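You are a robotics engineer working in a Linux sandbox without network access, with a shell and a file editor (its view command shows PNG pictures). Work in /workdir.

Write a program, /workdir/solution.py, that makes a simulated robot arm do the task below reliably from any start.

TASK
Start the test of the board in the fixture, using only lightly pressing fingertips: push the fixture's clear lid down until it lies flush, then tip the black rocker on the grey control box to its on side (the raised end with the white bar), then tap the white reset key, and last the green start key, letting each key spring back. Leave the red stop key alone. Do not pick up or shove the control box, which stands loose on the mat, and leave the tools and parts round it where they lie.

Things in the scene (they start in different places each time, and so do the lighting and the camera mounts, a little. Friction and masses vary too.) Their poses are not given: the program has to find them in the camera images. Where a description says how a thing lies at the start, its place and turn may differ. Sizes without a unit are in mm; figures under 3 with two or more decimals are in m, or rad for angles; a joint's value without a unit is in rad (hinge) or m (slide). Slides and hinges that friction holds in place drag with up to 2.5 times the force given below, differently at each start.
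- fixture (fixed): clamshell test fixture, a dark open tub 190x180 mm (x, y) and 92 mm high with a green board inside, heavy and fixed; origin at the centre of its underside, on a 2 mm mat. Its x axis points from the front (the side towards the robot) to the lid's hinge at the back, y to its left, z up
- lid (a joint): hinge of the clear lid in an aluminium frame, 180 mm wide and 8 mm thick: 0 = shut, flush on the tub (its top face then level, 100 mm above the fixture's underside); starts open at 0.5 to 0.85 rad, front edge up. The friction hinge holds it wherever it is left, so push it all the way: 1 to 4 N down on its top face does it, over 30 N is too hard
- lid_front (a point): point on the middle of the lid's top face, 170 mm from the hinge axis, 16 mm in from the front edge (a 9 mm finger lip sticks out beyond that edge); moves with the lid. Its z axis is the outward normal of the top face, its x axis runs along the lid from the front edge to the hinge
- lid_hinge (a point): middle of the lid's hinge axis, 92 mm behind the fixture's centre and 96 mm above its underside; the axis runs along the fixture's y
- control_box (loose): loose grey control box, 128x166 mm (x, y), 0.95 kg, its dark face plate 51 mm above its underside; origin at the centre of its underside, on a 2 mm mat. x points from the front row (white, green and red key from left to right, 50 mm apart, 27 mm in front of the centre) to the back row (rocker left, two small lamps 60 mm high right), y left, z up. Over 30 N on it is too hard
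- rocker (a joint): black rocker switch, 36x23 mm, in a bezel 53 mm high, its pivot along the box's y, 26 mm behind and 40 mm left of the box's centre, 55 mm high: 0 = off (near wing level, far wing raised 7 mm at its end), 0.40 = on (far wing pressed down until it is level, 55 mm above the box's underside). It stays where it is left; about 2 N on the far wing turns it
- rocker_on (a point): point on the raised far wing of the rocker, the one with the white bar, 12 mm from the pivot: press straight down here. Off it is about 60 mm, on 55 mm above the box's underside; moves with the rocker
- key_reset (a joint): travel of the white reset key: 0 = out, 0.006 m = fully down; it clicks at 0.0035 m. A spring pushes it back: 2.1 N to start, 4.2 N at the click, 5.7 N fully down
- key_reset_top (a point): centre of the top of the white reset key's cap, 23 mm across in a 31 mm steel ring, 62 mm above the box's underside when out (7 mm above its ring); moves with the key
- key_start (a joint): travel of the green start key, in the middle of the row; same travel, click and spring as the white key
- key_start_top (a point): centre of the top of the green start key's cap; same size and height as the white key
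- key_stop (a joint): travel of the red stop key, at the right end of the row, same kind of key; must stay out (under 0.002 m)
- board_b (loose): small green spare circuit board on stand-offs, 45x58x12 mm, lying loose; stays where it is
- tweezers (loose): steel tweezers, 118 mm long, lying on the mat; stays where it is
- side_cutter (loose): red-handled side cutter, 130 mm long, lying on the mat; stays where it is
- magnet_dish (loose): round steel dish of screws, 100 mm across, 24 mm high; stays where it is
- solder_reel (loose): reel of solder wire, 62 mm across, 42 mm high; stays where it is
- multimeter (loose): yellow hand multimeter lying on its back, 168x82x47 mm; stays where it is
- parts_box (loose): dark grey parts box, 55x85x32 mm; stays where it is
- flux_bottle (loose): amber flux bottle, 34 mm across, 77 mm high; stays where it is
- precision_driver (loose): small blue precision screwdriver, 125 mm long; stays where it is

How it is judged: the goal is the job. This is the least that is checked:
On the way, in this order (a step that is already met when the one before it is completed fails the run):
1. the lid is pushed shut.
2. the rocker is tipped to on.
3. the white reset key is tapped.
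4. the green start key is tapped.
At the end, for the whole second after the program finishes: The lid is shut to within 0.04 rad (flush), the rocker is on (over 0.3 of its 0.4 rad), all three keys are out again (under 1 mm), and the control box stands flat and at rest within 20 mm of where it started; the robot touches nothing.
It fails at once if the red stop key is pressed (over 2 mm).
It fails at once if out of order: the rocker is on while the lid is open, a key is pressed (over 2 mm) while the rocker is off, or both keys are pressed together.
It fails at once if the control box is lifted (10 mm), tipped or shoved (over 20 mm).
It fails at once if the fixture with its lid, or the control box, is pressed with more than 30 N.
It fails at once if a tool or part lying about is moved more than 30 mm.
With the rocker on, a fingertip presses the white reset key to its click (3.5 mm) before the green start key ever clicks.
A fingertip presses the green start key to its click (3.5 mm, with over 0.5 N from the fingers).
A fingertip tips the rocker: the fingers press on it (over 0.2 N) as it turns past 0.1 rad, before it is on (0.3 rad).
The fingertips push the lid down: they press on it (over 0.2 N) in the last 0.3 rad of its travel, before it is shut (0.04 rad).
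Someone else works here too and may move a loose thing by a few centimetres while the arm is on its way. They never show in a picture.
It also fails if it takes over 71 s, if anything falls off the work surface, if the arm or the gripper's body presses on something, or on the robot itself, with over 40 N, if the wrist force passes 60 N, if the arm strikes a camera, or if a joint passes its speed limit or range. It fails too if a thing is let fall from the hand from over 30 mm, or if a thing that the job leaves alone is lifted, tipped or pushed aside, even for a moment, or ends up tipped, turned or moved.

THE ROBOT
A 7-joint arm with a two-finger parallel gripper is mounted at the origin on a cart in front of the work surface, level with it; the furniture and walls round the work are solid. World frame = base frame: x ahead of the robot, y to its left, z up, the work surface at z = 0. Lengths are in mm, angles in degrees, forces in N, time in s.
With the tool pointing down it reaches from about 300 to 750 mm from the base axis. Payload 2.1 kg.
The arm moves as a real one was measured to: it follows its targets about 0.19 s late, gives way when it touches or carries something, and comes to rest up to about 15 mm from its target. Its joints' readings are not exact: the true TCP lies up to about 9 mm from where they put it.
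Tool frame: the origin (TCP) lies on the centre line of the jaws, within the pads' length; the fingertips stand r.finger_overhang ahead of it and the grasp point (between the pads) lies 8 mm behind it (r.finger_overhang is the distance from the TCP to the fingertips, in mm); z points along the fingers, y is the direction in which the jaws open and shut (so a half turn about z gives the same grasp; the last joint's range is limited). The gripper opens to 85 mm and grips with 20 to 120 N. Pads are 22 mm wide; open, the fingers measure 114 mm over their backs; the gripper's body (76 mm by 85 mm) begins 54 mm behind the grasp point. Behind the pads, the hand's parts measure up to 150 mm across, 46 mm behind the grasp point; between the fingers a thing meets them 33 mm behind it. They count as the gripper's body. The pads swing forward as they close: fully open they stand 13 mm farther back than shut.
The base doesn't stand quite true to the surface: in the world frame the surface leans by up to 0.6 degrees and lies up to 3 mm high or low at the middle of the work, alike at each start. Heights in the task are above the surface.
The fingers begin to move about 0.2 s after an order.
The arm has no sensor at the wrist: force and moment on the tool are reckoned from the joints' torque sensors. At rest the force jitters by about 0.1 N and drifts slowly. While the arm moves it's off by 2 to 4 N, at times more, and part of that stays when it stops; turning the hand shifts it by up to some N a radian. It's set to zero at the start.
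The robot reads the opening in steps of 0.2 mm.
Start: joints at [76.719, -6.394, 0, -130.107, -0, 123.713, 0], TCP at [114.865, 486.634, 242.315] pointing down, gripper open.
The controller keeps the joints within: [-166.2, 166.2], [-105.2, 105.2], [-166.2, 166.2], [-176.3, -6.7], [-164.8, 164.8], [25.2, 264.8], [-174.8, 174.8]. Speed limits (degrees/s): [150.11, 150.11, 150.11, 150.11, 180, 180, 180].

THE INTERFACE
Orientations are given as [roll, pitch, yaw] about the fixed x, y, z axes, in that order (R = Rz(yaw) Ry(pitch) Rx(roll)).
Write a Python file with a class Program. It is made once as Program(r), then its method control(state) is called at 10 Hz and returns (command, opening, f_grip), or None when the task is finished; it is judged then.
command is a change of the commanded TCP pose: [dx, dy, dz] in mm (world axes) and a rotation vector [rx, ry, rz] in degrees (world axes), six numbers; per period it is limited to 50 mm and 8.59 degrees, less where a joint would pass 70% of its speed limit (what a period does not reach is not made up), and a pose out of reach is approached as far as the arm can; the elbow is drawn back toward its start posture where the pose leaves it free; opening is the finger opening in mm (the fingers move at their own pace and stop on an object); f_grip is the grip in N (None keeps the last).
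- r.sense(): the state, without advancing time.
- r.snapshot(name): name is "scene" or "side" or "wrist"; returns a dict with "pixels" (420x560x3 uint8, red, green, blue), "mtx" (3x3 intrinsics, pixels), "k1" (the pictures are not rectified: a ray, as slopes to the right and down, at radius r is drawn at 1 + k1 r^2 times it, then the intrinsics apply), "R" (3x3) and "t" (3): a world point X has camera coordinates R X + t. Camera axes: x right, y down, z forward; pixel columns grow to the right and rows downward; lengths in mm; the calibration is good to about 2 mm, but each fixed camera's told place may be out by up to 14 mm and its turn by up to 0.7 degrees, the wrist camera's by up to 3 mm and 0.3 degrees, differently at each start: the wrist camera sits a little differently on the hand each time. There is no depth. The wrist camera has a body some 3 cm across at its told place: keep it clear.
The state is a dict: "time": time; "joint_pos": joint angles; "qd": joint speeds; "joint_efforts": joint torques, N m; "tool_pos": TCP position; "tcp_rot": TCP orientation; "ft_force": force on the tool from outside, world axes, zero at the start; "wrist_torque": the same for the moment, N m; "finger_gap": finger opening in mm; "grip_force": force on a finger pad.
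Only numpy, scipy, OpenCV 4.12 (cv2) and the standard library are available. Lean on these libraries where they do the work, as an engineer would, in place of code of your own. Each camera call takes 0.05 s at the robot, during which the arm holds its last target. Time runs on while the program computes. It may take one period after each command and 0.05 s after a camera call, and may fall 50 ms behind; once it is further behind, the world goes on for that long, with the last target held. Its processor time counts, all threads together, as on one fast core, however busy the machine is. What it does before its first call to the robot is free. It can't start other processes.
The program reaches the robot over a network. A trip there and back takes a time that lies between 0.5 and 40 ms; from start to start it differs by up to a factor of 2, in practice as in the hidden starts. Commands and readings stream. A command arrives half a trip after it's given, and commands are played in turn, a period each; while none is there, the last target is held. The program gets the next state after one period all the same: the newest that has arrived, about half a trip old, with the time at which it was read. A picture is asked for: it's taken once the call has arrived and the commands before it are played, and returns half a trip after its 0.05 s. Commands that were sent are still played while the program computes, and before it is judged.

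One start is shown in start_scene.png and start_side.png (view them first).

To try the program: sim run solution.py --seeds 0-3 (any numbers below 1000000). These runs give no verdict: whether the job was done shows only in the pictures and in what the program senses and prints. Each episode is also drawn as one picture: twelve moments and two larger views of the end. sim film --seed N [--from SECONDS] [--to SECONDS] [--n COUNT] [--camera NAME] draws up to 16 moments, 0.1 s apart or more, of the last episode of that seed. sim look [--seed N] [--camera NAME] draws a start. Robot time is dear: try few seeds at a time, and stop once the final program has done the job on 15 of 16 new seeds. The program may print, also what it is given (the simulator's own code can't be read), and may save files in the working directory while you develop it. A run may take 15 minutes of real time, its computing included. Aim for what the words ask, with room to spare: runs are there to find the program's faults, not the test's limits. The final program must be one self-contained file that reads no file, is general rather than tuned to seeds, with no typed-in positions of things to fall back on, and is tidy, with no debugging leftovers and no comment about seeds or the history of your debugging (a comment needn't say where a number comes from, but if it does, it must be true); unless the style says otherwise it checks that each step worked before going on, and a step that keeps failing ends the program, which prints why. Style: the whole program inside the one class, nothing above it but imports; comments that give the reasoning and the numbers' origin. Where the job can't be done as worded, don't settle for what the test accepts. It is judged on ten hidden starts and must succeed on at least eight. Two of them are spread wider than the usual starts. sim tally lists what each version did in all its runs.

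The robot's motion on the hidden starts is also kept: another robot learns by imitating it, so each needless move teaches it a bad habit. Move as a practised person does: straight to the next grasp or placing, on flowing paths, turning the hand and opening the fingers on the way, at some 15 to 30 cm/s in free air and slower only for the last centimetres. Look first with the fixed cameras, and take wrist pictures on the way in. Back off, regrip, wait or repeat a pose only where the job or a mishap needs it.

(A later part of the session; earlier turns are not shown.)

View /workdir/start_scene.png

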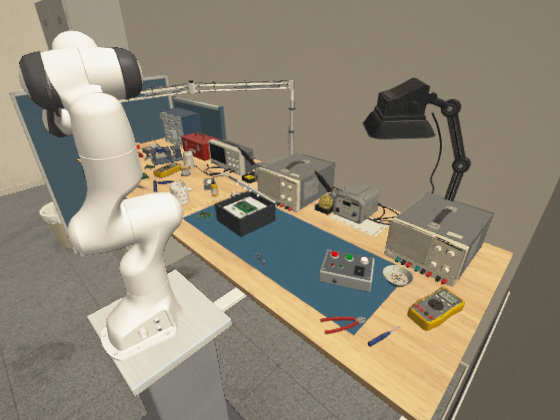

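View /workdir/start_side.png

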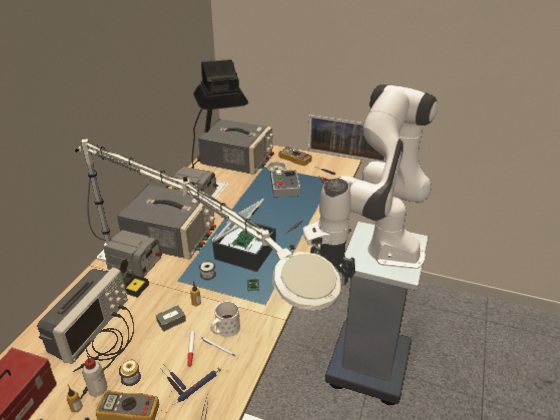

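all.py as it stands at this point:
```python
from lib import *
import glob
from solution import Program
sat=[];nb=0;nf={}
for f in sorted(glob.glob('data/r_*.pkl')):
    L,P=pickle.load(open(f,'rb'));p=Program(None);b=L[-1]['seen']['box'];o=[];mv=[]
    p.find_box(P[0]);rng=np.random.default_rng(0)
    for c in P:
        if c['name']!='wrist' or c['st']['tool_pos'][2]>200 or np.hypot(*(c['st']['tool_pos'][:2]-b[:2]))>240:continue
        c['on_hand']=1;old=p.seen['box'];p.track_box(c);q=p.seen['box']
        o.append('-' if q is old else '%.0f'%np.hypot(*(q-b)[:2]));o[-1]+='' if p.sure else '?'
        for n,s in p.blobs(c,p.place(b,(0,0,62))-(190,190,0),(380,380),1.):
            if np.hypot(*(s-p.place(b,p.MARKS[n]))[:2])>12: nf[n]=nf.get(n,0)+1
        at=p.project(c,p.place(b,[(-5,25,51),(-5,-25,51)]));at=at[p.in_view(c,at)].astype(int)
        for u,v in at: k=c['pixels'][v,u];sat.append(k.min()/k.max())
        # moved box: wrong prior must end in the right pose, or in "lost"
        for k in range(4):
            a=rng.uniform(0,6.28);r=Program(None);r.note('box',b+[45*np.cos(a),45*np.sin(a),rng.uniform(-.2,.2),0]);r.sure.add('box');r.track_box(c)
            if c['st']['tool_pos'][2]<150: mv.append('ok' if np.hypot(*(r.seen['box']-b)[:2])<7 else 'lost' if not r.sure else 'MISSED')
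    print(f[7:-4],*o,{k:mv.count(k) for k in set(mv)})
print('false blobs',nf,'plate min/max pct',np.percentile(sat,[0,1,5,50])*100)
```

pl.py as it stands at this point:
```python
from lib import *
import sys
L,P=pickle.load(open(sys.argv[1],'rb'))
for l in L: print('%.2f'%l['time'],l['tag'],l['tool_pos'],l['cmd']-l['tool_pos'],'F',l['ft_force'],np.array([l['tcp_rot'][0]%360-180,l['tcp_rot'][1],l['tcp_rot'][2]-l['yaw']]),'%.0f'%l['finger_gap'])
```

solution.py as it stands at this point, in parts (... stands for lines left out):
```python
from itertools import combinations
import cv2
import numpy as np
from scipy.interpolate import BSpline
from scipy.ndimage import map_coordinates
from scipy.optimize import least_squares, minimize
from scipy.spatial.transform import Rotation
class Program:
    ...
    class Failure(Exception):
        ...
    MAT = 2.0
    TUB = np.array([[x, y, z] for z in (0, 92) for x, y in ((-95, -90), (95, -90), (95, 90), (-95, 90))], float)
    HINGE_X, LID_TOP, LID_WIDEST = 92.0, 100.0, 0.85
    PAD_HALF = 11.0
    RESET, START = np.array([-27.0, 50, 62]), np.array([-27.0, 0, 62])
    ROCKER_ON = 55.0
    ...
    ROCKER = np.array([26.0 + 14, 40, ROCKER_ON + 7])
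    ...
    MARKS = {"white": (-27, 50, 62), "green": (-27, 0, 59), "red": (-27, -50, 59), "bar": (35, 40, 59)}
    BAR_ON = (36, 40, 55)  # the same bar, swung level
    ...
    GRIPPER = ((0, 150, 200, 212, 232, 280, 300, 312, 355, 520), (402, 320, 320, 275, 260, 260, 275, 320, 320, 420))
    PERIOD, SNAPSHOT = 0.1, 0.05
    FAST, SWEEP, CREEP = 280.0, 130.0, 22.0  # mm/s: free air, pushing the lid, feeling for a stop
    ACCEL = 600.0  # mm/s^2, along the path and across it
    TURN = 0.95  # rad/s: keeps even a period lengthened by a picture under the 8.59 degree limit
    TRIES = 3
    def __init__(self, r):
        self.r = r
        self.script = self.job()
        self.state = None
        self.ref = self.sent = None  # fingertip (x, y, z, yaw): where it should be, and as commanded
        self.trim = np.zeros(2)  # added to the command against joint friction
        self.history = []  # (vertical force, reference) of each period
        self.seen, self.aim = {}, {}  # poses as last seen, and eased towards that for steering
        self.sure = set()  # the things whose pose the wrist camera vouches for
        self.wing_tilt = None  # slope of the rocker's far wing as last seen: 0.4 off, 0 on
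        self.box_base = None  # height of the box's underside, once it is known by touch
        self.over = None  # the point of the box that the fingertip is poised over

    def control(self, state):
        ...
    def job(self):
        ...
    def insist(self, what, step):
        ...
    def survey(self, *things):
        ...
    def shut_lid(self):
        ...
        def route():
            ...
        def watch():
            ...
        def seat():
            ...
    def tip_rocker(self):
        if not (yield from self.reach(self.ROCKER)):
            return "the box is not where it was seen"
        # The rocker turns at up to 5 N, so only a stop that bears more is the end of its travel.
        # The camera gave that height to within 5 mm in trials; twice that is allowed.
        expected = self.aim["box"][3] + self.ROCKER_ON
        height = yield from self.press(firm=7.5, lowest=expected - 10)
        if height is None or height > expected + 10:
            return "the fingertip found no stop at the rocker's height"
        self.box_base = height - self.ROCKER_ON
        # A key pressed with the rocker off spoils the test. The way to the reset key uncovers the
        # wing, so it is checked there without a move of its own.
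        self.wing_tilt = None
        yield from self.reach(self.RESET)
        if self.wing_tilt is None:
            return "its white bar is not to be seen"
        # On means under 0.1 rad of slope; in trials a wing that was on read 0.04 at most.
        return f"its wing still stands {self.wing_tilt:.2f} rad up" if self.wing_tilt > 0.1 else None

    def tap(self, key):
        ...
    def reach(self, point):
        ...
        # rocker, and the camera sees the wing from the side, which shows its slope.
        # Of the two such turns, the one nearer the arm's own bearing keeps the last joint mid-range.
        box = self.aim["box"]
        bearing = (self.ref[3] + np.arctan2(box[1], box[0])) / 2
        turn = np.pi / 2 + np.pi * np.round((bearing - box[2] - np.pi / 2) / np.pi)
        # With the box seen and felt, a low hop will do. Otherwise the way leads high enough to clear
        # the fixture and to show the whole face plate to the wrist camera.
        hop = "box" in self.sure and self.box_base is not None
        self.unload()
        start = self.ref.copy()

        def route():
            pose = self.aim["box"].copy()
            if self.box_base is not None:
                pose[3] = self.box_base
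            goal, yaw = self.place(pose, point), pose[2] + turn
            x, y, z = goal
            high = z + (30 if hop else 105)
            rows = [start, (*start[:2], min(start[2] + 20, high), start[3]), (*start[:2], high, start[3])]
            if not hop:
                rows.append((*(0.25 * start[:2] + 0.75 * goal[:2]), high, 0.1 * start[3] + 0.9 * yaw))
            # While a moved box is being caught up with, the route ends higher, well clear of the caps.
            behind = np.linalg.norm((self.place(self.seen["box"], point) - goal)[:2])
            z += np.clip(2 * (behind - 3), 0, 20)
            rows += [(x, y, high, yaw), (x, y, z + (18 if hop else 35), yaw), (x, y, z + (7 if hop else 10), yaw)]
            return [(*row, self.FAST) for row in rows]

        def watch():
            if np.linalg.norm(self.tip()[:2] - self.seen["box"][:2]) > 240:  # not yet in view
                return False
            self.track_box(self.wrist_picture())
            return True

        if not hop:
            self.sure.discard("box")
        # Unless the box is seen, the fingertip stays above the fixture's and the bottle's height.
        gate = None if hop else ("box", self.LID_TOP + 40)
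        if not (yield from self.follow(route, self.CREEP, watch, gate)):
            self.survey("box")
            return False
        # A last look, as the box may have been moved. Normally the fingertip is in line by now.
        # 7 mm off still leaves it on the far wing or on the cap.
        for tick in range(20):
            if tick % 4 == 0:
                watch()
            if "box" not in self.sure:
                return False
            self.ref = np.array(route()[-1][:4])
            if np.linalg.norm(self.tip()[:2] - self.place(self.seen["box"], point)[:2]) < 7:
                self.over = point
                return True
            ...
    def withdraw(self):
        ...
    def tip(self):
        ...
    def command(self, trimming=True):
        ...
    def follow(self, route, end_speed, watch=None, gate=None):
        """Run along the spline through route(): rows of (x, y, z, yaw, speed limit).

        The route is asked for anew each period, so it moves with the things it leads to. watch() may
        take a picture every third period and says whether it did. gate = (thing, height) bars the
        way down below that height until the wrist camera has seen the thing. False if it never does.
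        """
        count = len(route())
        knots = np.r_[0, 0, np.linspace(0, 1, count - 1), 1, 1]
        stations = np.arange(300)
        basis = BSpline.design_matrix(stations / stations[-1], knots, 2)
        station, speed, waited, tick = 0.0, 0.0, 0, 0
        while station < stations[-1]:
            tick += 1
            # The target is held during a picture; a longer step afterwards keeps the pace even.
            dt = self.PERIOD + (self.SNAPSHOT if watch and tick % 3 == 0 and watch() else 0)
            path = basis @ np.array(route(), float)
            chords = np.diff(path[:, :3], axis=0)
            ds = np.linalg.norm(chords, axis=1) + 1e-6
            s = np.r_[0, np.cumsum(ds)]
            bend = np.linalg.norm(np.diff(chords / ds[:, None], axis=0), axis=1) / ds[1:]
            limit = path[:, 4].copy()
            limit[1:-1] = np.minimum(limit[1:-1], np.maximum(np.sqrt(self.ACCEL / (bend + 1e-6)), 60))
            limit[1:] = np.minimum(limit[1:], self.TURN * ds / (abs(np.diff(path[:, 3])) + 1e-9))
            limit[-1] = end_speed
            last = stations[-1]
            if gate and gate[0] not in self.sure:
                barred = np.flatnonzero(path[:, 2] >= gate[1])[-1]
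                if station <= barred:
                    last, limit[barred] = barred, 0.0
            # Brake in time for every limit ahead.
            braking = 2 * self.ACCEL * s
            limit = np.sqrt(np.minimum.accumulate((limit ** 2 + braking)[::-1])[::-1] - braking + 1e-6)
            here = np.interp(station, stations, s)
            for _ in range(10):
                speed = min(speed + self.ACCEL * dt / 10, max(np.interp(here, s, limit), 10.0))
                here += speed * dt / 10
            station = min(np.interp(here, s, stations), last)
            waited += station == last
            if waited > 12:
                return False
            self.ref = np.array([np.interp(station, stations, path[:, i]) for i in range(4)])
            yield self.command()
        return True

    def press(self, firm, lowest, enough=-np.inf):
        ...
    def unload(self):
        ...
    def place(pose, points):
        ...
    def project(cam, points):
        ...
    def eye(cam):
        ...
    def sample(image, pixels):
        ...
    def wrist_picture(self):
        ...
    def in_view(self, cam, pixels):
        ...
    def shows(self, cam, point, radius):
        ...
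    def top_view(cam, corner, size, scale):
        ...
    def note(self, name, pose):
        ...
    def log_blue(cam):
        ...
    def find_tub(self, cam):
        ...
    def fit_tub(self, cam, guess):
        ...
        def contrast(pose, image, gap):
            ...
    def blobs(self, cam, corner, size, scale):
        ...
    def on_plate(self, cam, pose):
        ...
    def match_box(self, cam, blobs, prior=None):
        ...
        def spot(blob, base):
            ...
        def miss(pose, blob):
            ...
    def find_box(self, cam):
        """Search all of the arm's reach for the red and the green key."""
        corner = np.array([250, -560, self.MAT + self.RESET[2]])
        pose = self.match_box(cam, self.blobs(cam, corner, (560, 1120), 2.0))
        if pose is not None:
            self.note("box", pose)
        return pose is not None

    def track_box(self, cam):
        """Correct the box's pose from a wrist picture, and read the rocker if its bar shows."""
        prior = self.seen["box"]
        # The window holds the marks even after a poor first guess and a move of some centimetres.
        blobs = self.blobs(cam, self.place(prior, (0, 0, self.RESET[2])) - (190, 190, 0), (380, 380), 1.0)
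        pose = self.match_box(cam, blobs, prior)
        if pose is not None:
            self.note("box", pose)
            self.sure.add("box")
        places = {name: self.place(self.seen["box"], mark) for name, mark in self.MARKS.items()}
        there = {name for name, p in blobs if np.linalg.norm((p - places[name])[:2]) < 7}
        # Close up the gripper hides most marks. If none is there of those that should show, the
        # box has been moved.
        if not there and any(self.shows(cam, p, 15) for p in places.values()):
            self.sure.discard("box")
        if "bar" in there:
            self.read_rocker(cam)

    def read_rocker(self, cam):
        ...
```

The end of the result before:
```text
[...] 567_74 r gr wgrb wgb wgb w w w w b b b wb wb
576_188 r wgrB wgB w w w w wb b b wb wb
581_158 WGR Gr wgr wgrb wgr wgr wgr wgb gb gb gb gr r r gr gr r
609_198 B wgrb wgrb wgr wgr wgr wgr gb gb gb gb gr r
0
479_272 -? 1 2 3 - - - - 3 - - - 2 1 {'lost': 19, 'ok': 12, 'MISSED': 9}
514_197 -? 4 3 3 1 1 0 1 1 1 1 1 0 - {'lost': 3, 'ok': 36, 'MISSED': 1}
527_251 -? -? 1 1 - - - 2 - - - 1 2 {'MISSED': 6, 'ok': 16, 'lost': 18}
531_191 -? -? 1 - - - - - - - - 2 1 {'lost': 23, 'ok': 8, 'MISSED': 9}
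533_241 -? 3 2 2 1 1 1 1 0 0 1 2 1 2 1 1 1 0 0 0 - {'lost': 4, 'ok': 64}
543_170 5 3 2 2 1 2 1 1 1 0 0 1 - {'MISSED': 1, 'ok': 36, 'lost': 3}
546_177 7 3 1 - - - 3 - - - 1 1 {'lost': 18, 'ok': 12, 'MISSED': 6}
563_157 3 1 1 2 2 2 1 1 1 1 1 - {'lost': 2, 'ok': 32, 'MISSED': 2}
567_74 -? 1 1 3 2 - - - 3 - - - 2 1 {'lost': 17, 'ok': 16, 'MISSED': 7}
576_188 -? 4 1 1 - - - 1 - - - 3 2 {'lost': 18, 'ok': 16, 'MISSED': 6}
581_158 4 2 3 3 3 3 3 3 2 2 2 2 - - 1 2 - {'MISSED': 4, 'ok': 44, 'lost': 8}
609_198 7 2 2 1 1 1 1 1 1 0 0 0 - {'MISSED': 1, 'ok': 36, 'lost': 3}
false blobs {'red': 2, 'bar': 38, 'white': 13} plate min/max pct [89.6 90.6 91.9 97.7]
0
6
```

```bash
cd /workdir; python3 - <<'E'
s=open('solution.py').read()
def rep(a,b):
    global s
    assert s.count(a)==1,a
    s=s.replace(a,b)
rep('''            self.note("box", pose)
            self.sure.add("box")
''','''            self.note("box", pose)
''')
rep('''        # Close up the gripper hides most marks. If none is there of those that should show, the
        # box has been moved.
        if not there and any(self.shows(cam, p, 15) for p in places.values()):
            self.sure.discard("box")
''','''        # Close up the gripper hides most marks, but over each control at least one shows. One mark
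        # cannot give a pose; it does tell whether the box is still where it was.
        if there:
            self.sure.add("box")
        else:
            self.sure.discard("box")
''')
open('solution.py','w').write(s)
E
python3 all.py
mk(){ cat solution.py tail.py > $1; python3 - "$2" "$3" >> $1 <<'E'
import sys;print(open('inj.py').read().replace('COND',sys.argv[1]).replace('ACT',sys.argv[2]))
E
}
cat solution.py tail.py > dbg.py; sim run dbg.py --seeds 101 | grep -v drawn
# the arm is led 40 mm wrong, blind, until just over the rocker: as if the box were moved at the last moment
cat dbg.py > i4.py; cat >> i4.py <<'E'
_Q=Program
class Program(_Q):
    n=0
    def track_box(s,cam):
        if s.n==0 and s.box_base is None:
            if s.ref[2]>85:
                if 'box' not in s.sure:
                    _Q.track_box(s,cam)
                    if 'box' in s.sure: s.seen['box']=s.seen['box']+[-28,-28,.1,0]
                return
            s.n=1;print('eyes open',s.state['time'])
        _Q.track_box(s,cam)
E
sim run i4.py --seeds 11 | grep -v drawn; python3 pl.py $(ls -t data/r_* | head -1) | awk '$1>8.5 && $1<12.5' | cut -c1-70
```

```text
479_272 -? 1 2 3 - - - - 3 - - - 2 1 {'ok': 12, 'lost': 28}
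514_197 -? 4 3 3 1 1 0 1 1 1 1 1 0 - {'ok': 36, 'lost': 4}
527_251 -? -? 1 1 - - - 2 - - - 1 2 {'ok': 16, 'lost': 24}
531_191 - -? 1 - - - - - - - - 2 1 {'ok': 8, 'lost': 32}
533_241 -? 3 2 2 1 1 1 1 0 0 1 2 1 2 1 1 1 0 0 0 - {'ok': 64, 'lost': 4}
543_170 5 3 2 2 1 2 1 1 1 0 0 1 - {'ok': 36, 'lost': 4}
546_177 7 3 1 - - - 3 - - - 1 1 {'ok': 12, 'lost': 24}
563_157 3 1 1 2 2 2 1 1 1 1 1 - {'ok': 32, 'lost': 4}
567_74 -? 1 1 3 2 - - - 3 - - - 2 1 {'ok': 16, 'lost': 24}
576_188 -? 4 1 1 - - - 1 - - - 3 2 {'ok': 16, 'lost': 24}
581_158 4 2 3 3 3 3 3 3 2 2 2 2 - - 1 2 - {'ok': 44, 'lost': 12}
609_198 7 2 2 1 1 1 1 1 1 0 0 0 - {'ok': 36, 'lost': 4}
false blobs {'red': 2, 'bar': 38, 'white': 13} plate min/max pct [89.6 90.6 91.9 97.7]
seed 101: ran (17.24 s)
  peaks (forces smoothed over 0.04 s; joint_speed as a share of its limit): {'wrist_N': 10.73, 'joint_speed': 0.32}
  printed:
    press 4.6-5.6 h=103.2 F=8.5 [-57.    1.2 101.2] box [552.2 285.7 -29.7   2. ] tilt None
    press 8.8-10.1 h=55.7 F=10.1 [44.2 39.7 56.1] box [570.  278.3 -30.   -0.4] tilt 0.48
    press 11.4-12.7 h=57.0 F=6.2 [-24.6  48.3  56.1] box [571.9 279.4 -29.7   1. ] tilt 0.02
    press 14.0-15.2 h=57.1 F=9.8 [-25.2   0.5  54.4] box [570.7 279.3 -29.6   2.7] tilt 0.03
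    Done: lid shut, rocker on, reset and start tapped.
    log 581_158 first {'tub': array([ 581.2, -158.8,   -6.4,    2. ]), 'box': array([552.2, 285.7, -29.7,   2. ])} tub [ 584.5 -183.1   -7.     2. ]
1 run
seed 11: ran (20.99 s)
  peaks (forces smoothed over 0.04 s; joint_speed as a share of its limit): {'wrist_N': 11.99, 'joint_speed': 0.33}
  printed:
    press 4.8-5.8 h=103.8 F=9.4 [-55.3   0.7 101.8] box [ 494.8  131.1 -220.2    2. ] tilt None
    eyes open 8.5417
    tipping the rocker: the box is not where it was seen
    tipping the rocker: the box is not where it was seen
    press 12.9-14.2 h=57.1 F=11.7 [41.4 40.  55.1] box [ 518.6  139.9 -221.4    2. ] tilt 0.38
    press 15.5-16.6 h=58.9 F=6.3 [-25.2  50.7  56.9] box [ 518.8  138.5 -220.3    2. ] tilt 0.01
    press 17.8-19.0 h=58.9 F=6.8 [-26.2   0.8  56.9] box [ 517.9  138.5 -220.3    2. ] tilt 0.03
    Done: lid shut, rocker on, reset and start tapped.
    log 527_251 first {'tub': array([ 527.1, -251.3,    6.8,    2. ]), 'box': array([ 494.8,  131.1, -220.2,    2. ])} tub [ 537.3 -258.5    6.4    2. ]
1 run
8.54 move [431.4  99.4 105.6] [ 1.  -0.1  3.3] F [-1.  -0.4  0.3] [0.8
8.71 move [430.4 100.1  86. ] [ 1.  -1.1 32.2] F [-1.4 -0.5 -0.1] [1.2
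8.81 move [430.5  99.8  85. ] [ 0.4 -1.  58.6] F [-1.  -0.5 -0.5] [1.3
8.97 move [435.1  99.7  99.5] [-4.4 -1.  63.1] F [-1.  -0.1 -0.4] [ 0.
9.07 move [435.5  99.1 112.6] [-5.  -0.5 62.9] F [-0.6 -0.3 -1.2] [ 0.
9.17 move [436.2  98.2 131. ] [-5.7  0.3 39.9] F [-0.1  0.2 -0.2] [-0.
9.33 move [437.4  97.2 162.6] [-8.3  1.6 -3.7] F [-0.2 -0.2  1.8] [-0.
9.43 move [437.1  97.1 171.8] [ -9.4   2.  -19.3] F [-1.5  0.4  1.6] [
9.53 move [435.4  97.2 171. ] [ -8.7   2.2 -19.1] F [-0.2  0.6  0.9] [
9.69 move [427.9  96.4 159.3] [-0.6  3.5 -7.4] F [-0.6  0.6  1. ] [-0.
9.79 move [425.7  96.3 153.7] [ 2.5  4.  -1.9] F [-0.2  0.3  1.4] [0.2
9.89 move [425.2  96.6 151.5] [4.1 4.1 0.4] F [-1.8  0.   1.6] [0.4 1.
10.06 move [425.4  97.2 151.2] [5.  3.8 0.6] F [-1.9  0.2  1.9] [0.4 0
10.16 move [425.5  97.4 151.3] [5.8 3.8 0.6] F [-1.6 -0.1  2.3] [0.4 0
10.26 move [425.7  97.6 151.4] [6.6 3.8 0.5] F [-1.2 -0.1  2.5] [0.3 0
10.42 move [426.   97.8 151.5] [7.3 3.8 0.4] F [-0.9  0.3  1.7] [0.3 0
10.52 move [426.1  97.9 151.5] [8.1 3.8 0.3] F [-0.8  0.4  1.6] [0.3 0
10.62 move [426.4  98.  151.6] [8.6 3.8 0.3] F [-0.8 -0.1  1.2] [0.3 0
10.78 move [427.4  98.3 151.7] [8.2 3.6 0.2] F [-0.4 -0.8  0.9] [0.3 0
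10.88 move [428.   98.5 151.7] [8.1 3.4 0.2] F [-0.6 -0.8  0.9] [0.3 0
10.97 move [428.7  98.7 151.6] [4.6 1.5 3.6] F [-0.4 -1.2  1. ] [0.4 0
11.19 move [429.9  98.9 151.5] [ 2.   0.4 13. ] F [-0.7 -1.   0.6] [0.
11.29 move [430.   98.8 151.5] [ 1.3  0.8 26.5] F [-0.5 -1.3  0.5] [0.
11.45 move [432.2  98.5 153.8] [ 0.8  8.  26.1] F [-0.9 -1.  -0.3] [0.
11.55 move [434.   98.5 158.3] [ 1.9 19.3 21.7] F [-0.7 -0.7 -0.9] [-0
11.65 move [435.7 100.  165.6] [ 4.4 25.2  7.4] F [ 0.3 -0.8  0.1] [-0
11.81 move [438.5 108.9 174.1] [  3.1  18.1 -13. ] F [0.3 0.  1.8] [-0
11.91 move [438.7 115.3 175.2] [  3.6  12.4 -21.9] F [-0.6 -0.6  1. ] 
12.01 move [436.9 120.  171.9] [  5.8   8.  -25.6] F [-0.1 -0.2  2.5] 
12.18 move [435.5 123.  159. ] [ 17.3   9.4 -29.6] F [-1.1 -0.4  0.8] 
12.28 move [436.1 123.4 151.8] [ 23.1  11.4 -45.6] F [-0.4 -0.3  0.7] 
12.38 move [439.1 124.8 144.2] [ 23.6  11.4 -56.1] F [-0.7 -0.7  1.8]
```

```bash
cd /workdir; python3 - <<'E'
s=open('solution.py').read()
def rep(a,b):
    global s
    assert s.count(a)==1,a
    s=s.replace(a,b)
rep('''        self.over = None  # the point''','''        self.lost = False  # whether the last way to the box ended without the box being there
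        self.over = None  # the point''')
rep('''        hop = "box" in self.sure and self.box_base is not None
''','''        hop = "box" in self.sure and self.box_base is not None
        searching, self.lost = self.lost and not hop, True
''')
rep('''            high = z + (30 if hop else 105)
''','''            high = z + (30 if hop else 150 if searching else 105)
''')
rep('''            if not hop:
                rows.append(''','''            if searching:
                # The gripper hides what lies beyond the fingers, so they go 40 mm past the box's
                # centre. The spline passes through a point that is given twice.
                rows += 2 * [(pose[0] + 40 * np.cos(yaw), pose[1] + 40 * np.sin(yaw), high, yaw)]
            elif not hop:
                rows.append(''')
rep('''                self.over = point
''','''                self.over, self.lost = point, False
''')
rep("if waited > 12:","if waited > 7:")
open('solution.py','w').write(s)
E
cat solution.py tail.py > dbg.py; (cat dbg.py; sed -n '/^_Q=Program/,$p' i4.py) > t.py; mv t.py i4.py; sim run i4.py --seeds 11 | grep -v drawn
# same, between the two keys, hand the other way round, error towards the red key
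cat dbg.py > i5.py; cat >> i5.py <<'E'
_Q=Program
class Program(_Q):
    n=0
    def tap(s,key):
        if key is s.START and s.n==0:
            s.n=1;b=s.seen['box'];s.seen['box']=b+[35*np.sin(b[2]),-35*np.cos(b[2]),0,0]
        return (yield from _Q.tap(s,key))
    def track_box(s,cam):
        if s.n==1:
            if s.tip()[2]<70 or s.ref[2]>74: return
            s.n=2;print('eyes open',s.state['time'])
        _Q.track_box(s,cam)
E
sim run i5.py --seeds 14 | grep -v drawn;  python3 pl.py $(ls -t data/r_* | head -1) | awk '$1>12.8 && $1<16.5' | cut -c1-70
```

```text
seed 11: ran (19.39 s)
  peaks (forces smoothed over 0.04 s; joint_speed as a share of its limit): {'wrist_N': 11.49, 'joint_speed': 0.33}
  printed:
    press 4.8-5.8 h=103.8 F=9.4 [-55.3   0.7 101.8] box [ 494.8  131.1 -220.2    2. ] tilt None
    eyes open 8.5417
    tipping the rocker: the box is not where it was seen
    press 11.2-12.6 h=57.1 F=11.0 [40.  39.1 55.4] box [ 517.9  139.3 -220.8    1.7] tilt 0.4
    press 13.9-15.0 h=58.8 F=6.8 [-25.7  51.2  57.2] box [ 518.9  138.5 -220.4    1.7] tilt 0.0
    press 16.2-17.4 h=58.9 F=5.6 [-26.4   0.9  57.3] box [ 517.9  138.7 -220.2    1.7] tilt 0.07
    Done: lid shut, rocker on, reset and start tapped.
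    log 527_251 first {'tub': array([ 527.1, -251.3,    6.8,    2. ]), 'box': array([ 494.8,  131.1, -220.2,    2. ])} tub [ 537.3 -258.5    6.4    2. ]
1 run
seed 14: ran (19.19 s)
  peaks (forces smoothed over 0.04 s; joint_speed as a share of its limit): {'wrist_N': 11.22, 'joint_speed': 0.42}
  printed:
    press 4.6-5.7 h=103.3 F=9.2 [-56.5   0.8 101.3] box [ 558.3  250.7 -135.5    2. ] tilt None
    press 8.4-9.8 h=56.9 F=9.7 [40.1 42.1 55.8] box [ 557.3  213.9 -135.7    1.1] tilt 0.44
    press 11.1-12.2 h=58.8 F=4.6 [-24.7  49.4  56.3] box [ 558.1  213.4 -135.7    2.5] tilt -0.0
    eyes open 13.4583
    tapping the start key: the box is not where it was seen
    press 15.8-17.2 h=58.0 F=6.0 [-28.    2.7  54.5] box [ 559.5  212.7 -135.8    3.6] tilt 0.04
    Done: lid shut, rocker on, reset and start tapped.
    log 563_157 first {'tub': array([ 563.7, -157.4,    4.6,    2. ]), 'box': array([ 558.3,  250.7, -135.5,    2. ])} tub [ 554.1 -192.6    4.6    2. ]
1 run
12.91 move [612.5 205.5  95.6] [-47.1  39.    8.5] F [-0.1  0.9  0. ] 
13.01 move [604.4 215.6  97.5] [-45.4  38.9   4.7] F [ 1.3  0.  -0.4] 
13.11 move [589.4 231.1  97.1] [-32.7  27.5  -3.3] F [ 0.4  1.  -0.4] 
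13.26 move [567.8 253.8  96. ] [-10.7   5.2 -11.5] F [-0.9  2.1 -1. ] 
13.36 move [560.3 260.8  94.2] [ -2.9  -1.6 -12.3] F [-0.8  2.3  0.1] 
13.46 move [556.8 261.6  90.1] [-0.1 -3.4  3.3] F [ 0.1  1.  -0.3] [-0
13.62 move [554.3 259.3  83.7] [ 0.5 -1.6 19. ] F [-0.5  0.3 -0.4] [-1
13.72 move [554.3 258.8  83.4] [-0.3 -1.3 44.7] F [ 0.5  0.5 -0.2] [-1
13.87 move [556.6 259.5  89.3] [-3.1 -2.2 63.1] F [-1.1  1.  -1.3] [-0
13.97 move [558.4 260.2  98.8] [-5.1 -3.2 80.9] F [-0.2  0.8 -2.4] [-0
14.07 move [559.1 260.  116.8] [-4.9 -8.6 93.4] F [ 0.5  2.3 -3.1] [ 0
14.22 move [560.  259.5 158.1] [ -4.6 -15.1  62.8] F [-0.6  2.1 -0.6] 
14.32 move [559.3 257.4 182.5] [ -2.3 -22.   42.2] F [ 0.8  1.7 -0.9] 
14.43 move [559.2 252.9 204.1] [  1.2 -36.5  20.7] F [-0.   1.7 -0.2] 
14.57 move [560.4 241.7 221.9] [ 11.1 -41.4   3. ] F [-0.7  1.   0. ] 
14.68 move [563.4 231.9 224.3] [ 13.9 -29.4   0.6] F [-1.   1.5  1.2] 
14.78 move [568.8 217.  223.8] [11.4  1.7  0.4] F [-0.1  1.8 -1.4] [ 0
14.93 move [575.8 198.2 222.7] [ 6.3 26.6 -4.3] F [-0.5 -0.2  0.1] [ 0
15.03 move [578.  199.6 222.4] [  4.8  30.3 -16.9] F [-1.1 -0.8 -0.7] 
15.13 move [579.4 208.4 221. ] [  3.6  25.  -48.2] F [ 0.2  0.2 -0.1] 
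15.28 move [577.5 220.5 210.8] [  5.9  12.4 -65.8] F [-0.2  1.5  1. ] 
15.38 move [577.3 225.1 197.5] [  6.5   8.2 -76.7] F [-1.3  0.6  1.8] 
15.48 move [579.5 227.6 175.1] [  4.3   6.3 -79.4] F [-0.6  0.1  0.9] 
15.64 move [580.6 228.5 131.1] [  2.8   6.5 -44.2] F [-0.5  0.  -1.4] 
15.74 move [581.  228.8 109.2] [  1.9   6.8 -24.3] F [0.2 0.8 0. ] [-1
15.84 press [581.1 229.   92.2] [ 1.5  7.  -9.6] F [-0.9  1.8 -1.3] [-
15.99 press [581.1 229.2  80. ] [1.4 6.9 0.4] F [-0.3  1.3 -1.2] [-1.4
16.09 press [581.3 229.5  79.3] [ 1.2  6.6 -1. ] F [0.1 1.7 0.3] [-1.3
16.19 press [581.7 230.   79.4] [ 0.8  6.1 -3.3] F [ 0.3  1.1 -0. ] [-
16.29 press [581.8 230.4  79.5] [ 0.7  5.7 -5.6] F [ 0.3  0.4 -0.2] [-
16.39 press [581.9 230.5  79. ] [ 0.6  5.6 -7.3] F [ 0.4  0.3 -0.3] [-
16.49 press [581.8 230.5  77.5] [ 0.7  5.6 -8. ] F [-0.4  0.2  0.4] [-
```

```bash
cd /workdir; sed -i 's/# On means under 0.1 rad of slope; in trials a wing that was on read 0.04 at most./# On means under 0.1 rad of slope. In trials off read about 0.4, and on 0.07 at most./' solution.py; awk 'length>120' solution.py; python3 -m pyflakes solution.py 2>/dev/null; sim run solution.py --seeds 200-207 | grep -v 'drawn\|printed' | sed 's/peaks.*limit)://' | paste - - - 
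```

```text
seed 200: ran (15.71 s)	   {'wrist_N': 13.41, 'joint_speed': 0.18}	    Done: lid shut, rocker on, reset and start tapped.
seed 201: ran (16.17 s)	   {'wrist_N': 10.86, 'joint_speed': 0.25}	    Done: lid shut, rocker on, reset and start tapped.
seed 202: ran (17.04 s)	   {'wrist_N': 11.49, 'joint_speed': 0.32}	    Done: lid shut, rocker on, reset and start tapped.
seed 203: ran (15.97 s)	   {'wrist_N': 12.49, 'joint_speed': 0.47}	    Done: lid shut, rocker on, reset and start tapped.
seed 204: ran (17.01 s)	   {'wrist_N': 13.97, 'joint_speed': 0.29}	    Done: lid shut, rocker on, reset and start tapped.
seed 205: ran (17.0 s)	   {'wrist_N': 11.51, 'joint_speed': 0.26}	    Done: lid shut, rocker on, reset and start tapped.
seed 206: ran (15.9 s)	   {'wrist_N': 13.12, 'joint_speed': 0.21}	    Done: lid shut, rocker on, reset and start tapped.
seed 207: ran (15.9 s)	   {'wrist_N': 12.49, 'joint_speed': 0.21}	    Done: lid shut, rocker on, reset and start tapped.
8 run
```

```bash
cd /workdir; sim run solution.py --seeds 208-215 | grep -v 'drawn\|printed' | sed 's/peaks.*limit)://' | paste - - - ; python3 - <<'E'
import cv2,glob,numpy as np
ims=[]
for s in range(200,216):
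    im=cv2.imread(glob.glob(f'pics/film_*_{s}.png')[0]);w=cv2.resize(im[675:,:600],(400,300),interpolation=cv2.INTER_AREA)
    sd=cv2.resize(im[675+140:675+320,600+200:600+380],(300,300),interpolation=cv2.INTER_CUBIC)
    im=np.hstack([w,sd]);cv2.putText(im,str(s),(5,35),0,.8,(0,255,255),2);ims.append(im)
ims+=[0*im]*2
cv2.imwrite('end0.png',np.vstack([np.hstack(ims[i:i+3]) for i in range(0,18,3)]))
E
sim tally | tail -1
```

View /workdir/end0.png

```text
seed 208: ran (15.84 s)	   {'wrist_N': 11.46, 'joint_speed': 0.47}	    Done: lid shut, rocker on, reset and start tapped.
seed 209: ran (16.7 s)	   {'wrist_N': 10.82, 'joint_speed': 0.28}	    Done: lid shut, rocker on, reset and start tapped.
seed 210: ran (15.89 s)	   {'wrist_N': 9.66, 'joint_speed': 0.42}	    Done: lid shut, rocker on, reset and start tapped.
seed 211: ran (15.92 s)	   {'wrist_N': 14.61, 'joint_speed': 0.36}	    Done: lid shut, rocker on, reset and start tapped.
seed 212: ran (16.28 s)	   {'wrist_N': 12.65, 'joint_speed': 0.22}	    Done: lid shut, rocker on, reset and start tapped.
seed 213: ran (15.87 s)	   {'wrist_N': 12.57, 'joint_speed': 0.25}	    Done: lid shut, rocker on, reset and start tapped.
seed 214: ran (15.82 s)	   {'wrist_N': 13.73, 'joint_speed': 0.23}	    Done: lid shut, rocker on, reset and start tapped.
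seed 215: ran (17.26 s)	   {'wrist_N': 12.66, 'joint_speed': 0.24}	    Done: lid shut, rocker on, reset and start tapped.
8 run		
version 14, solution.py as it stands: 16 runs, on seeds 200-215; peak wrist force 15 N, highest fall 0 mm, largest shift of a thing to be left alone 0 mm
```

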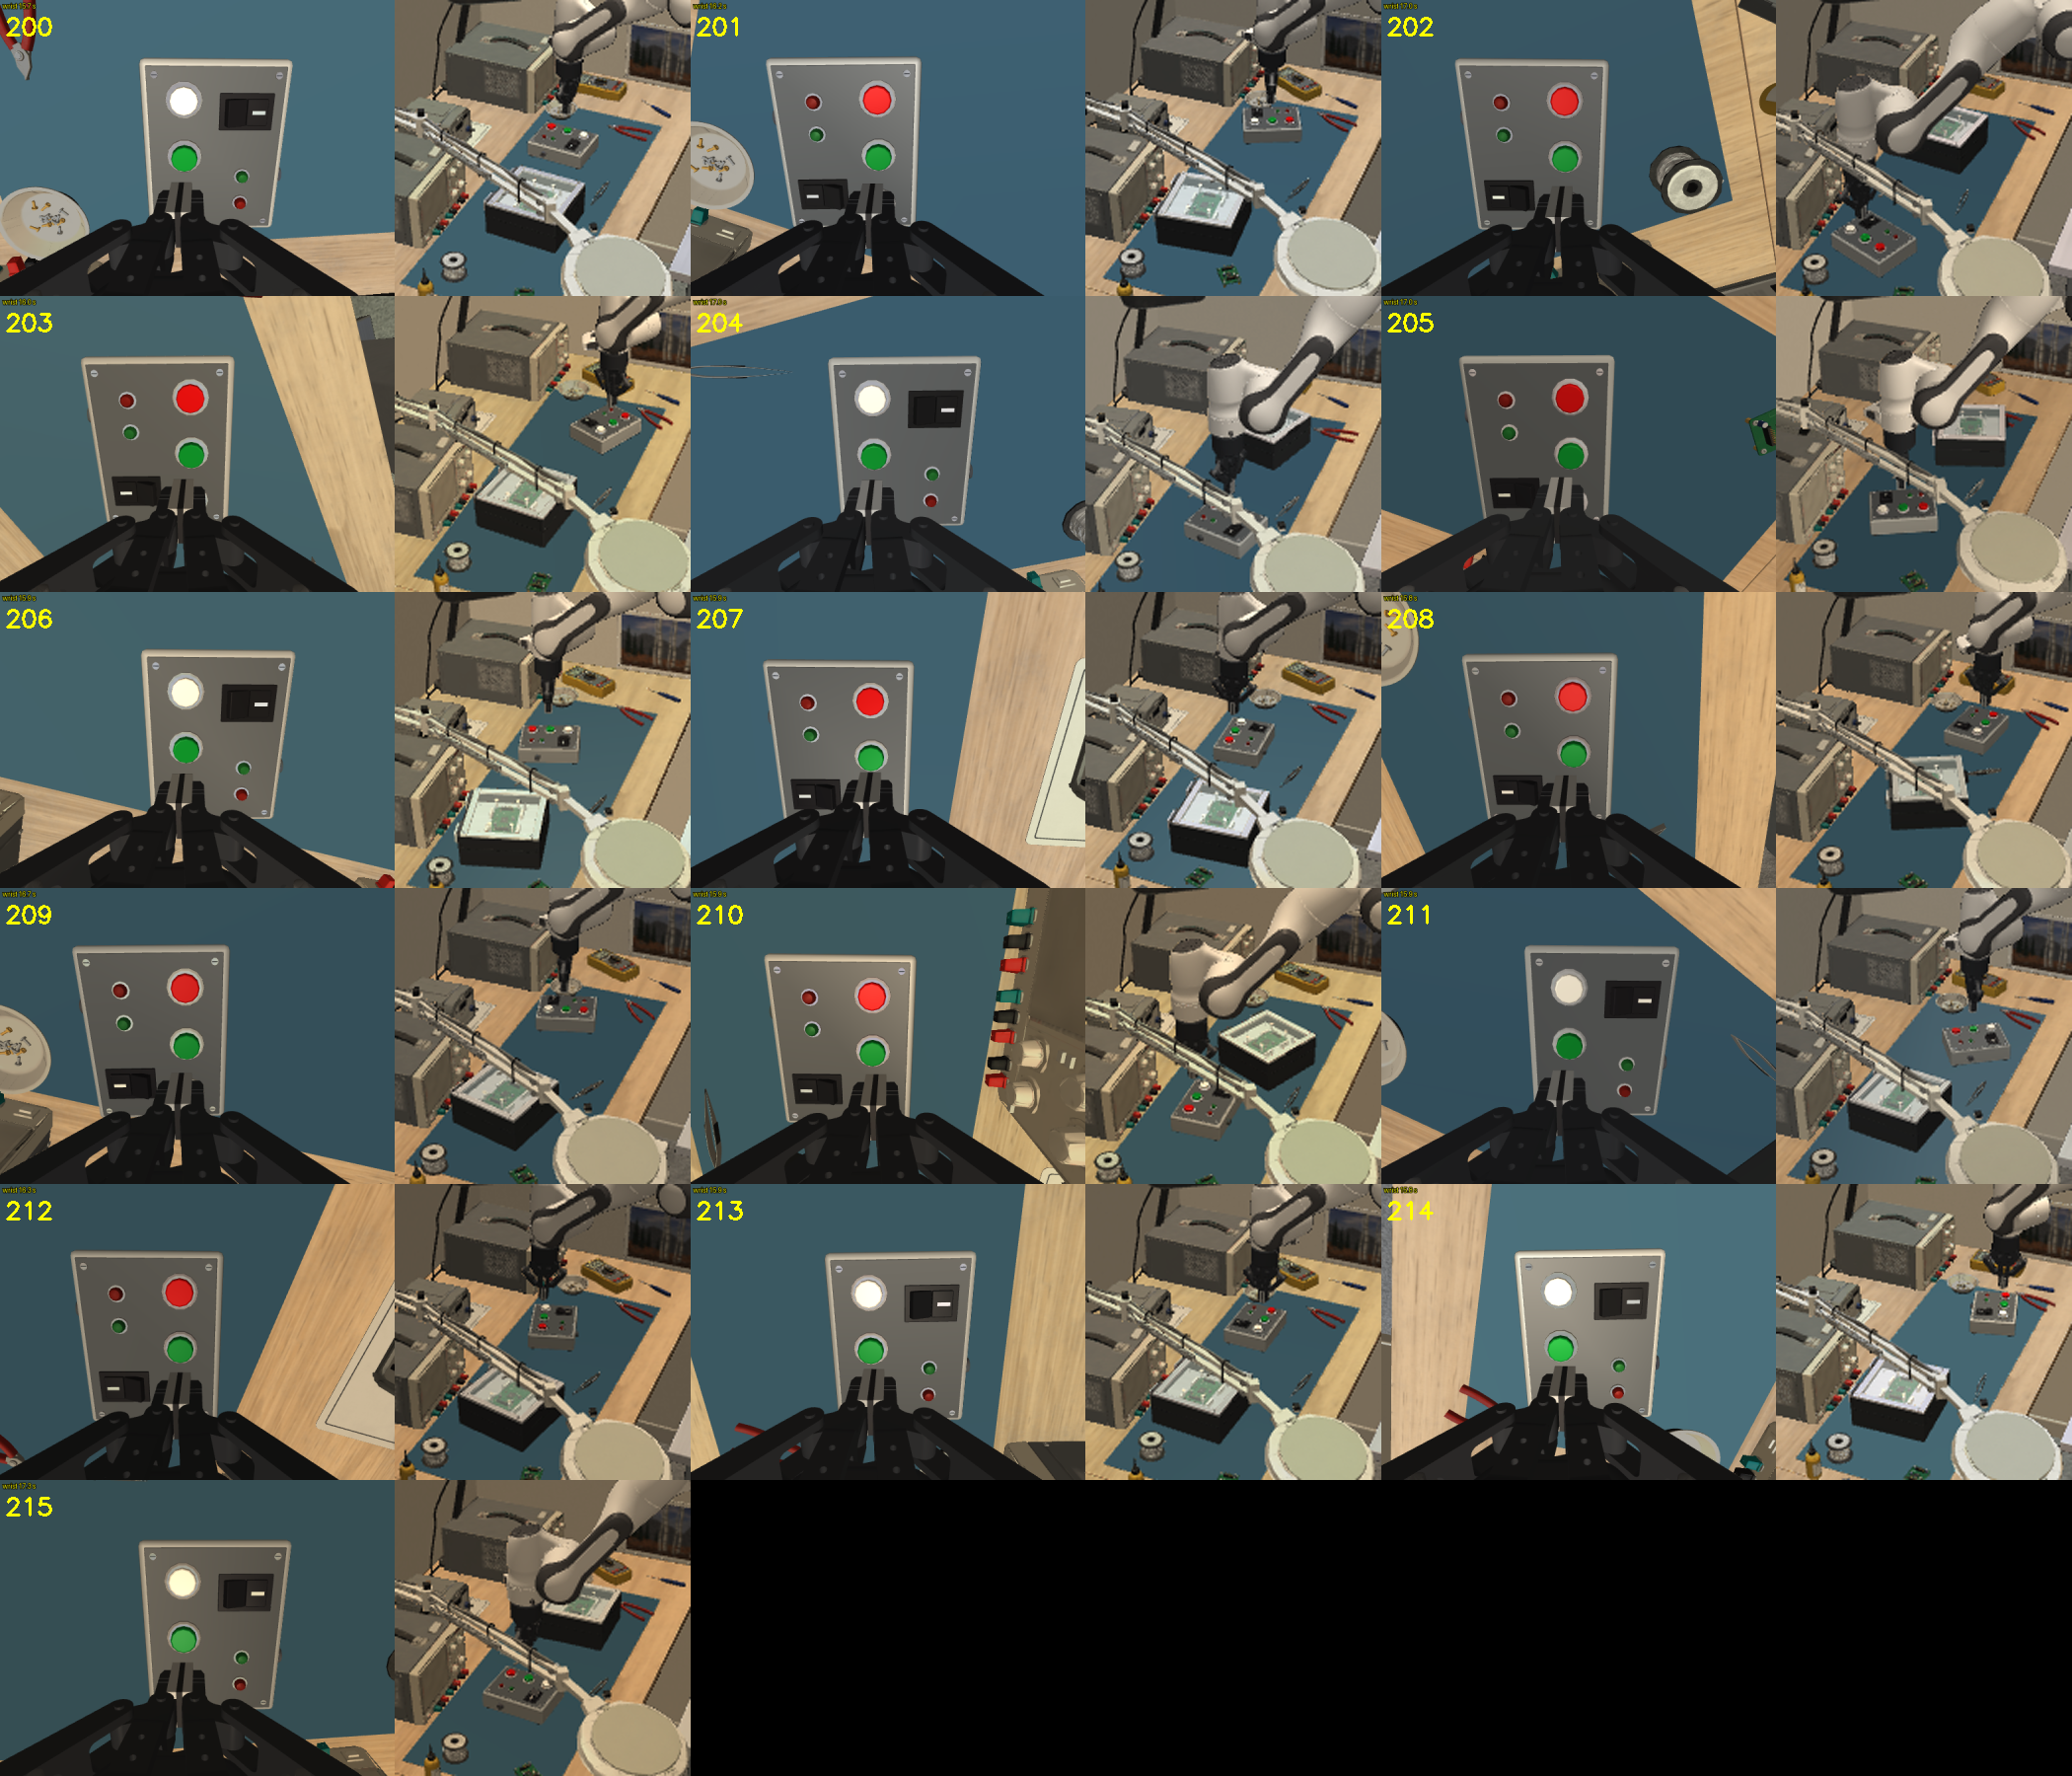

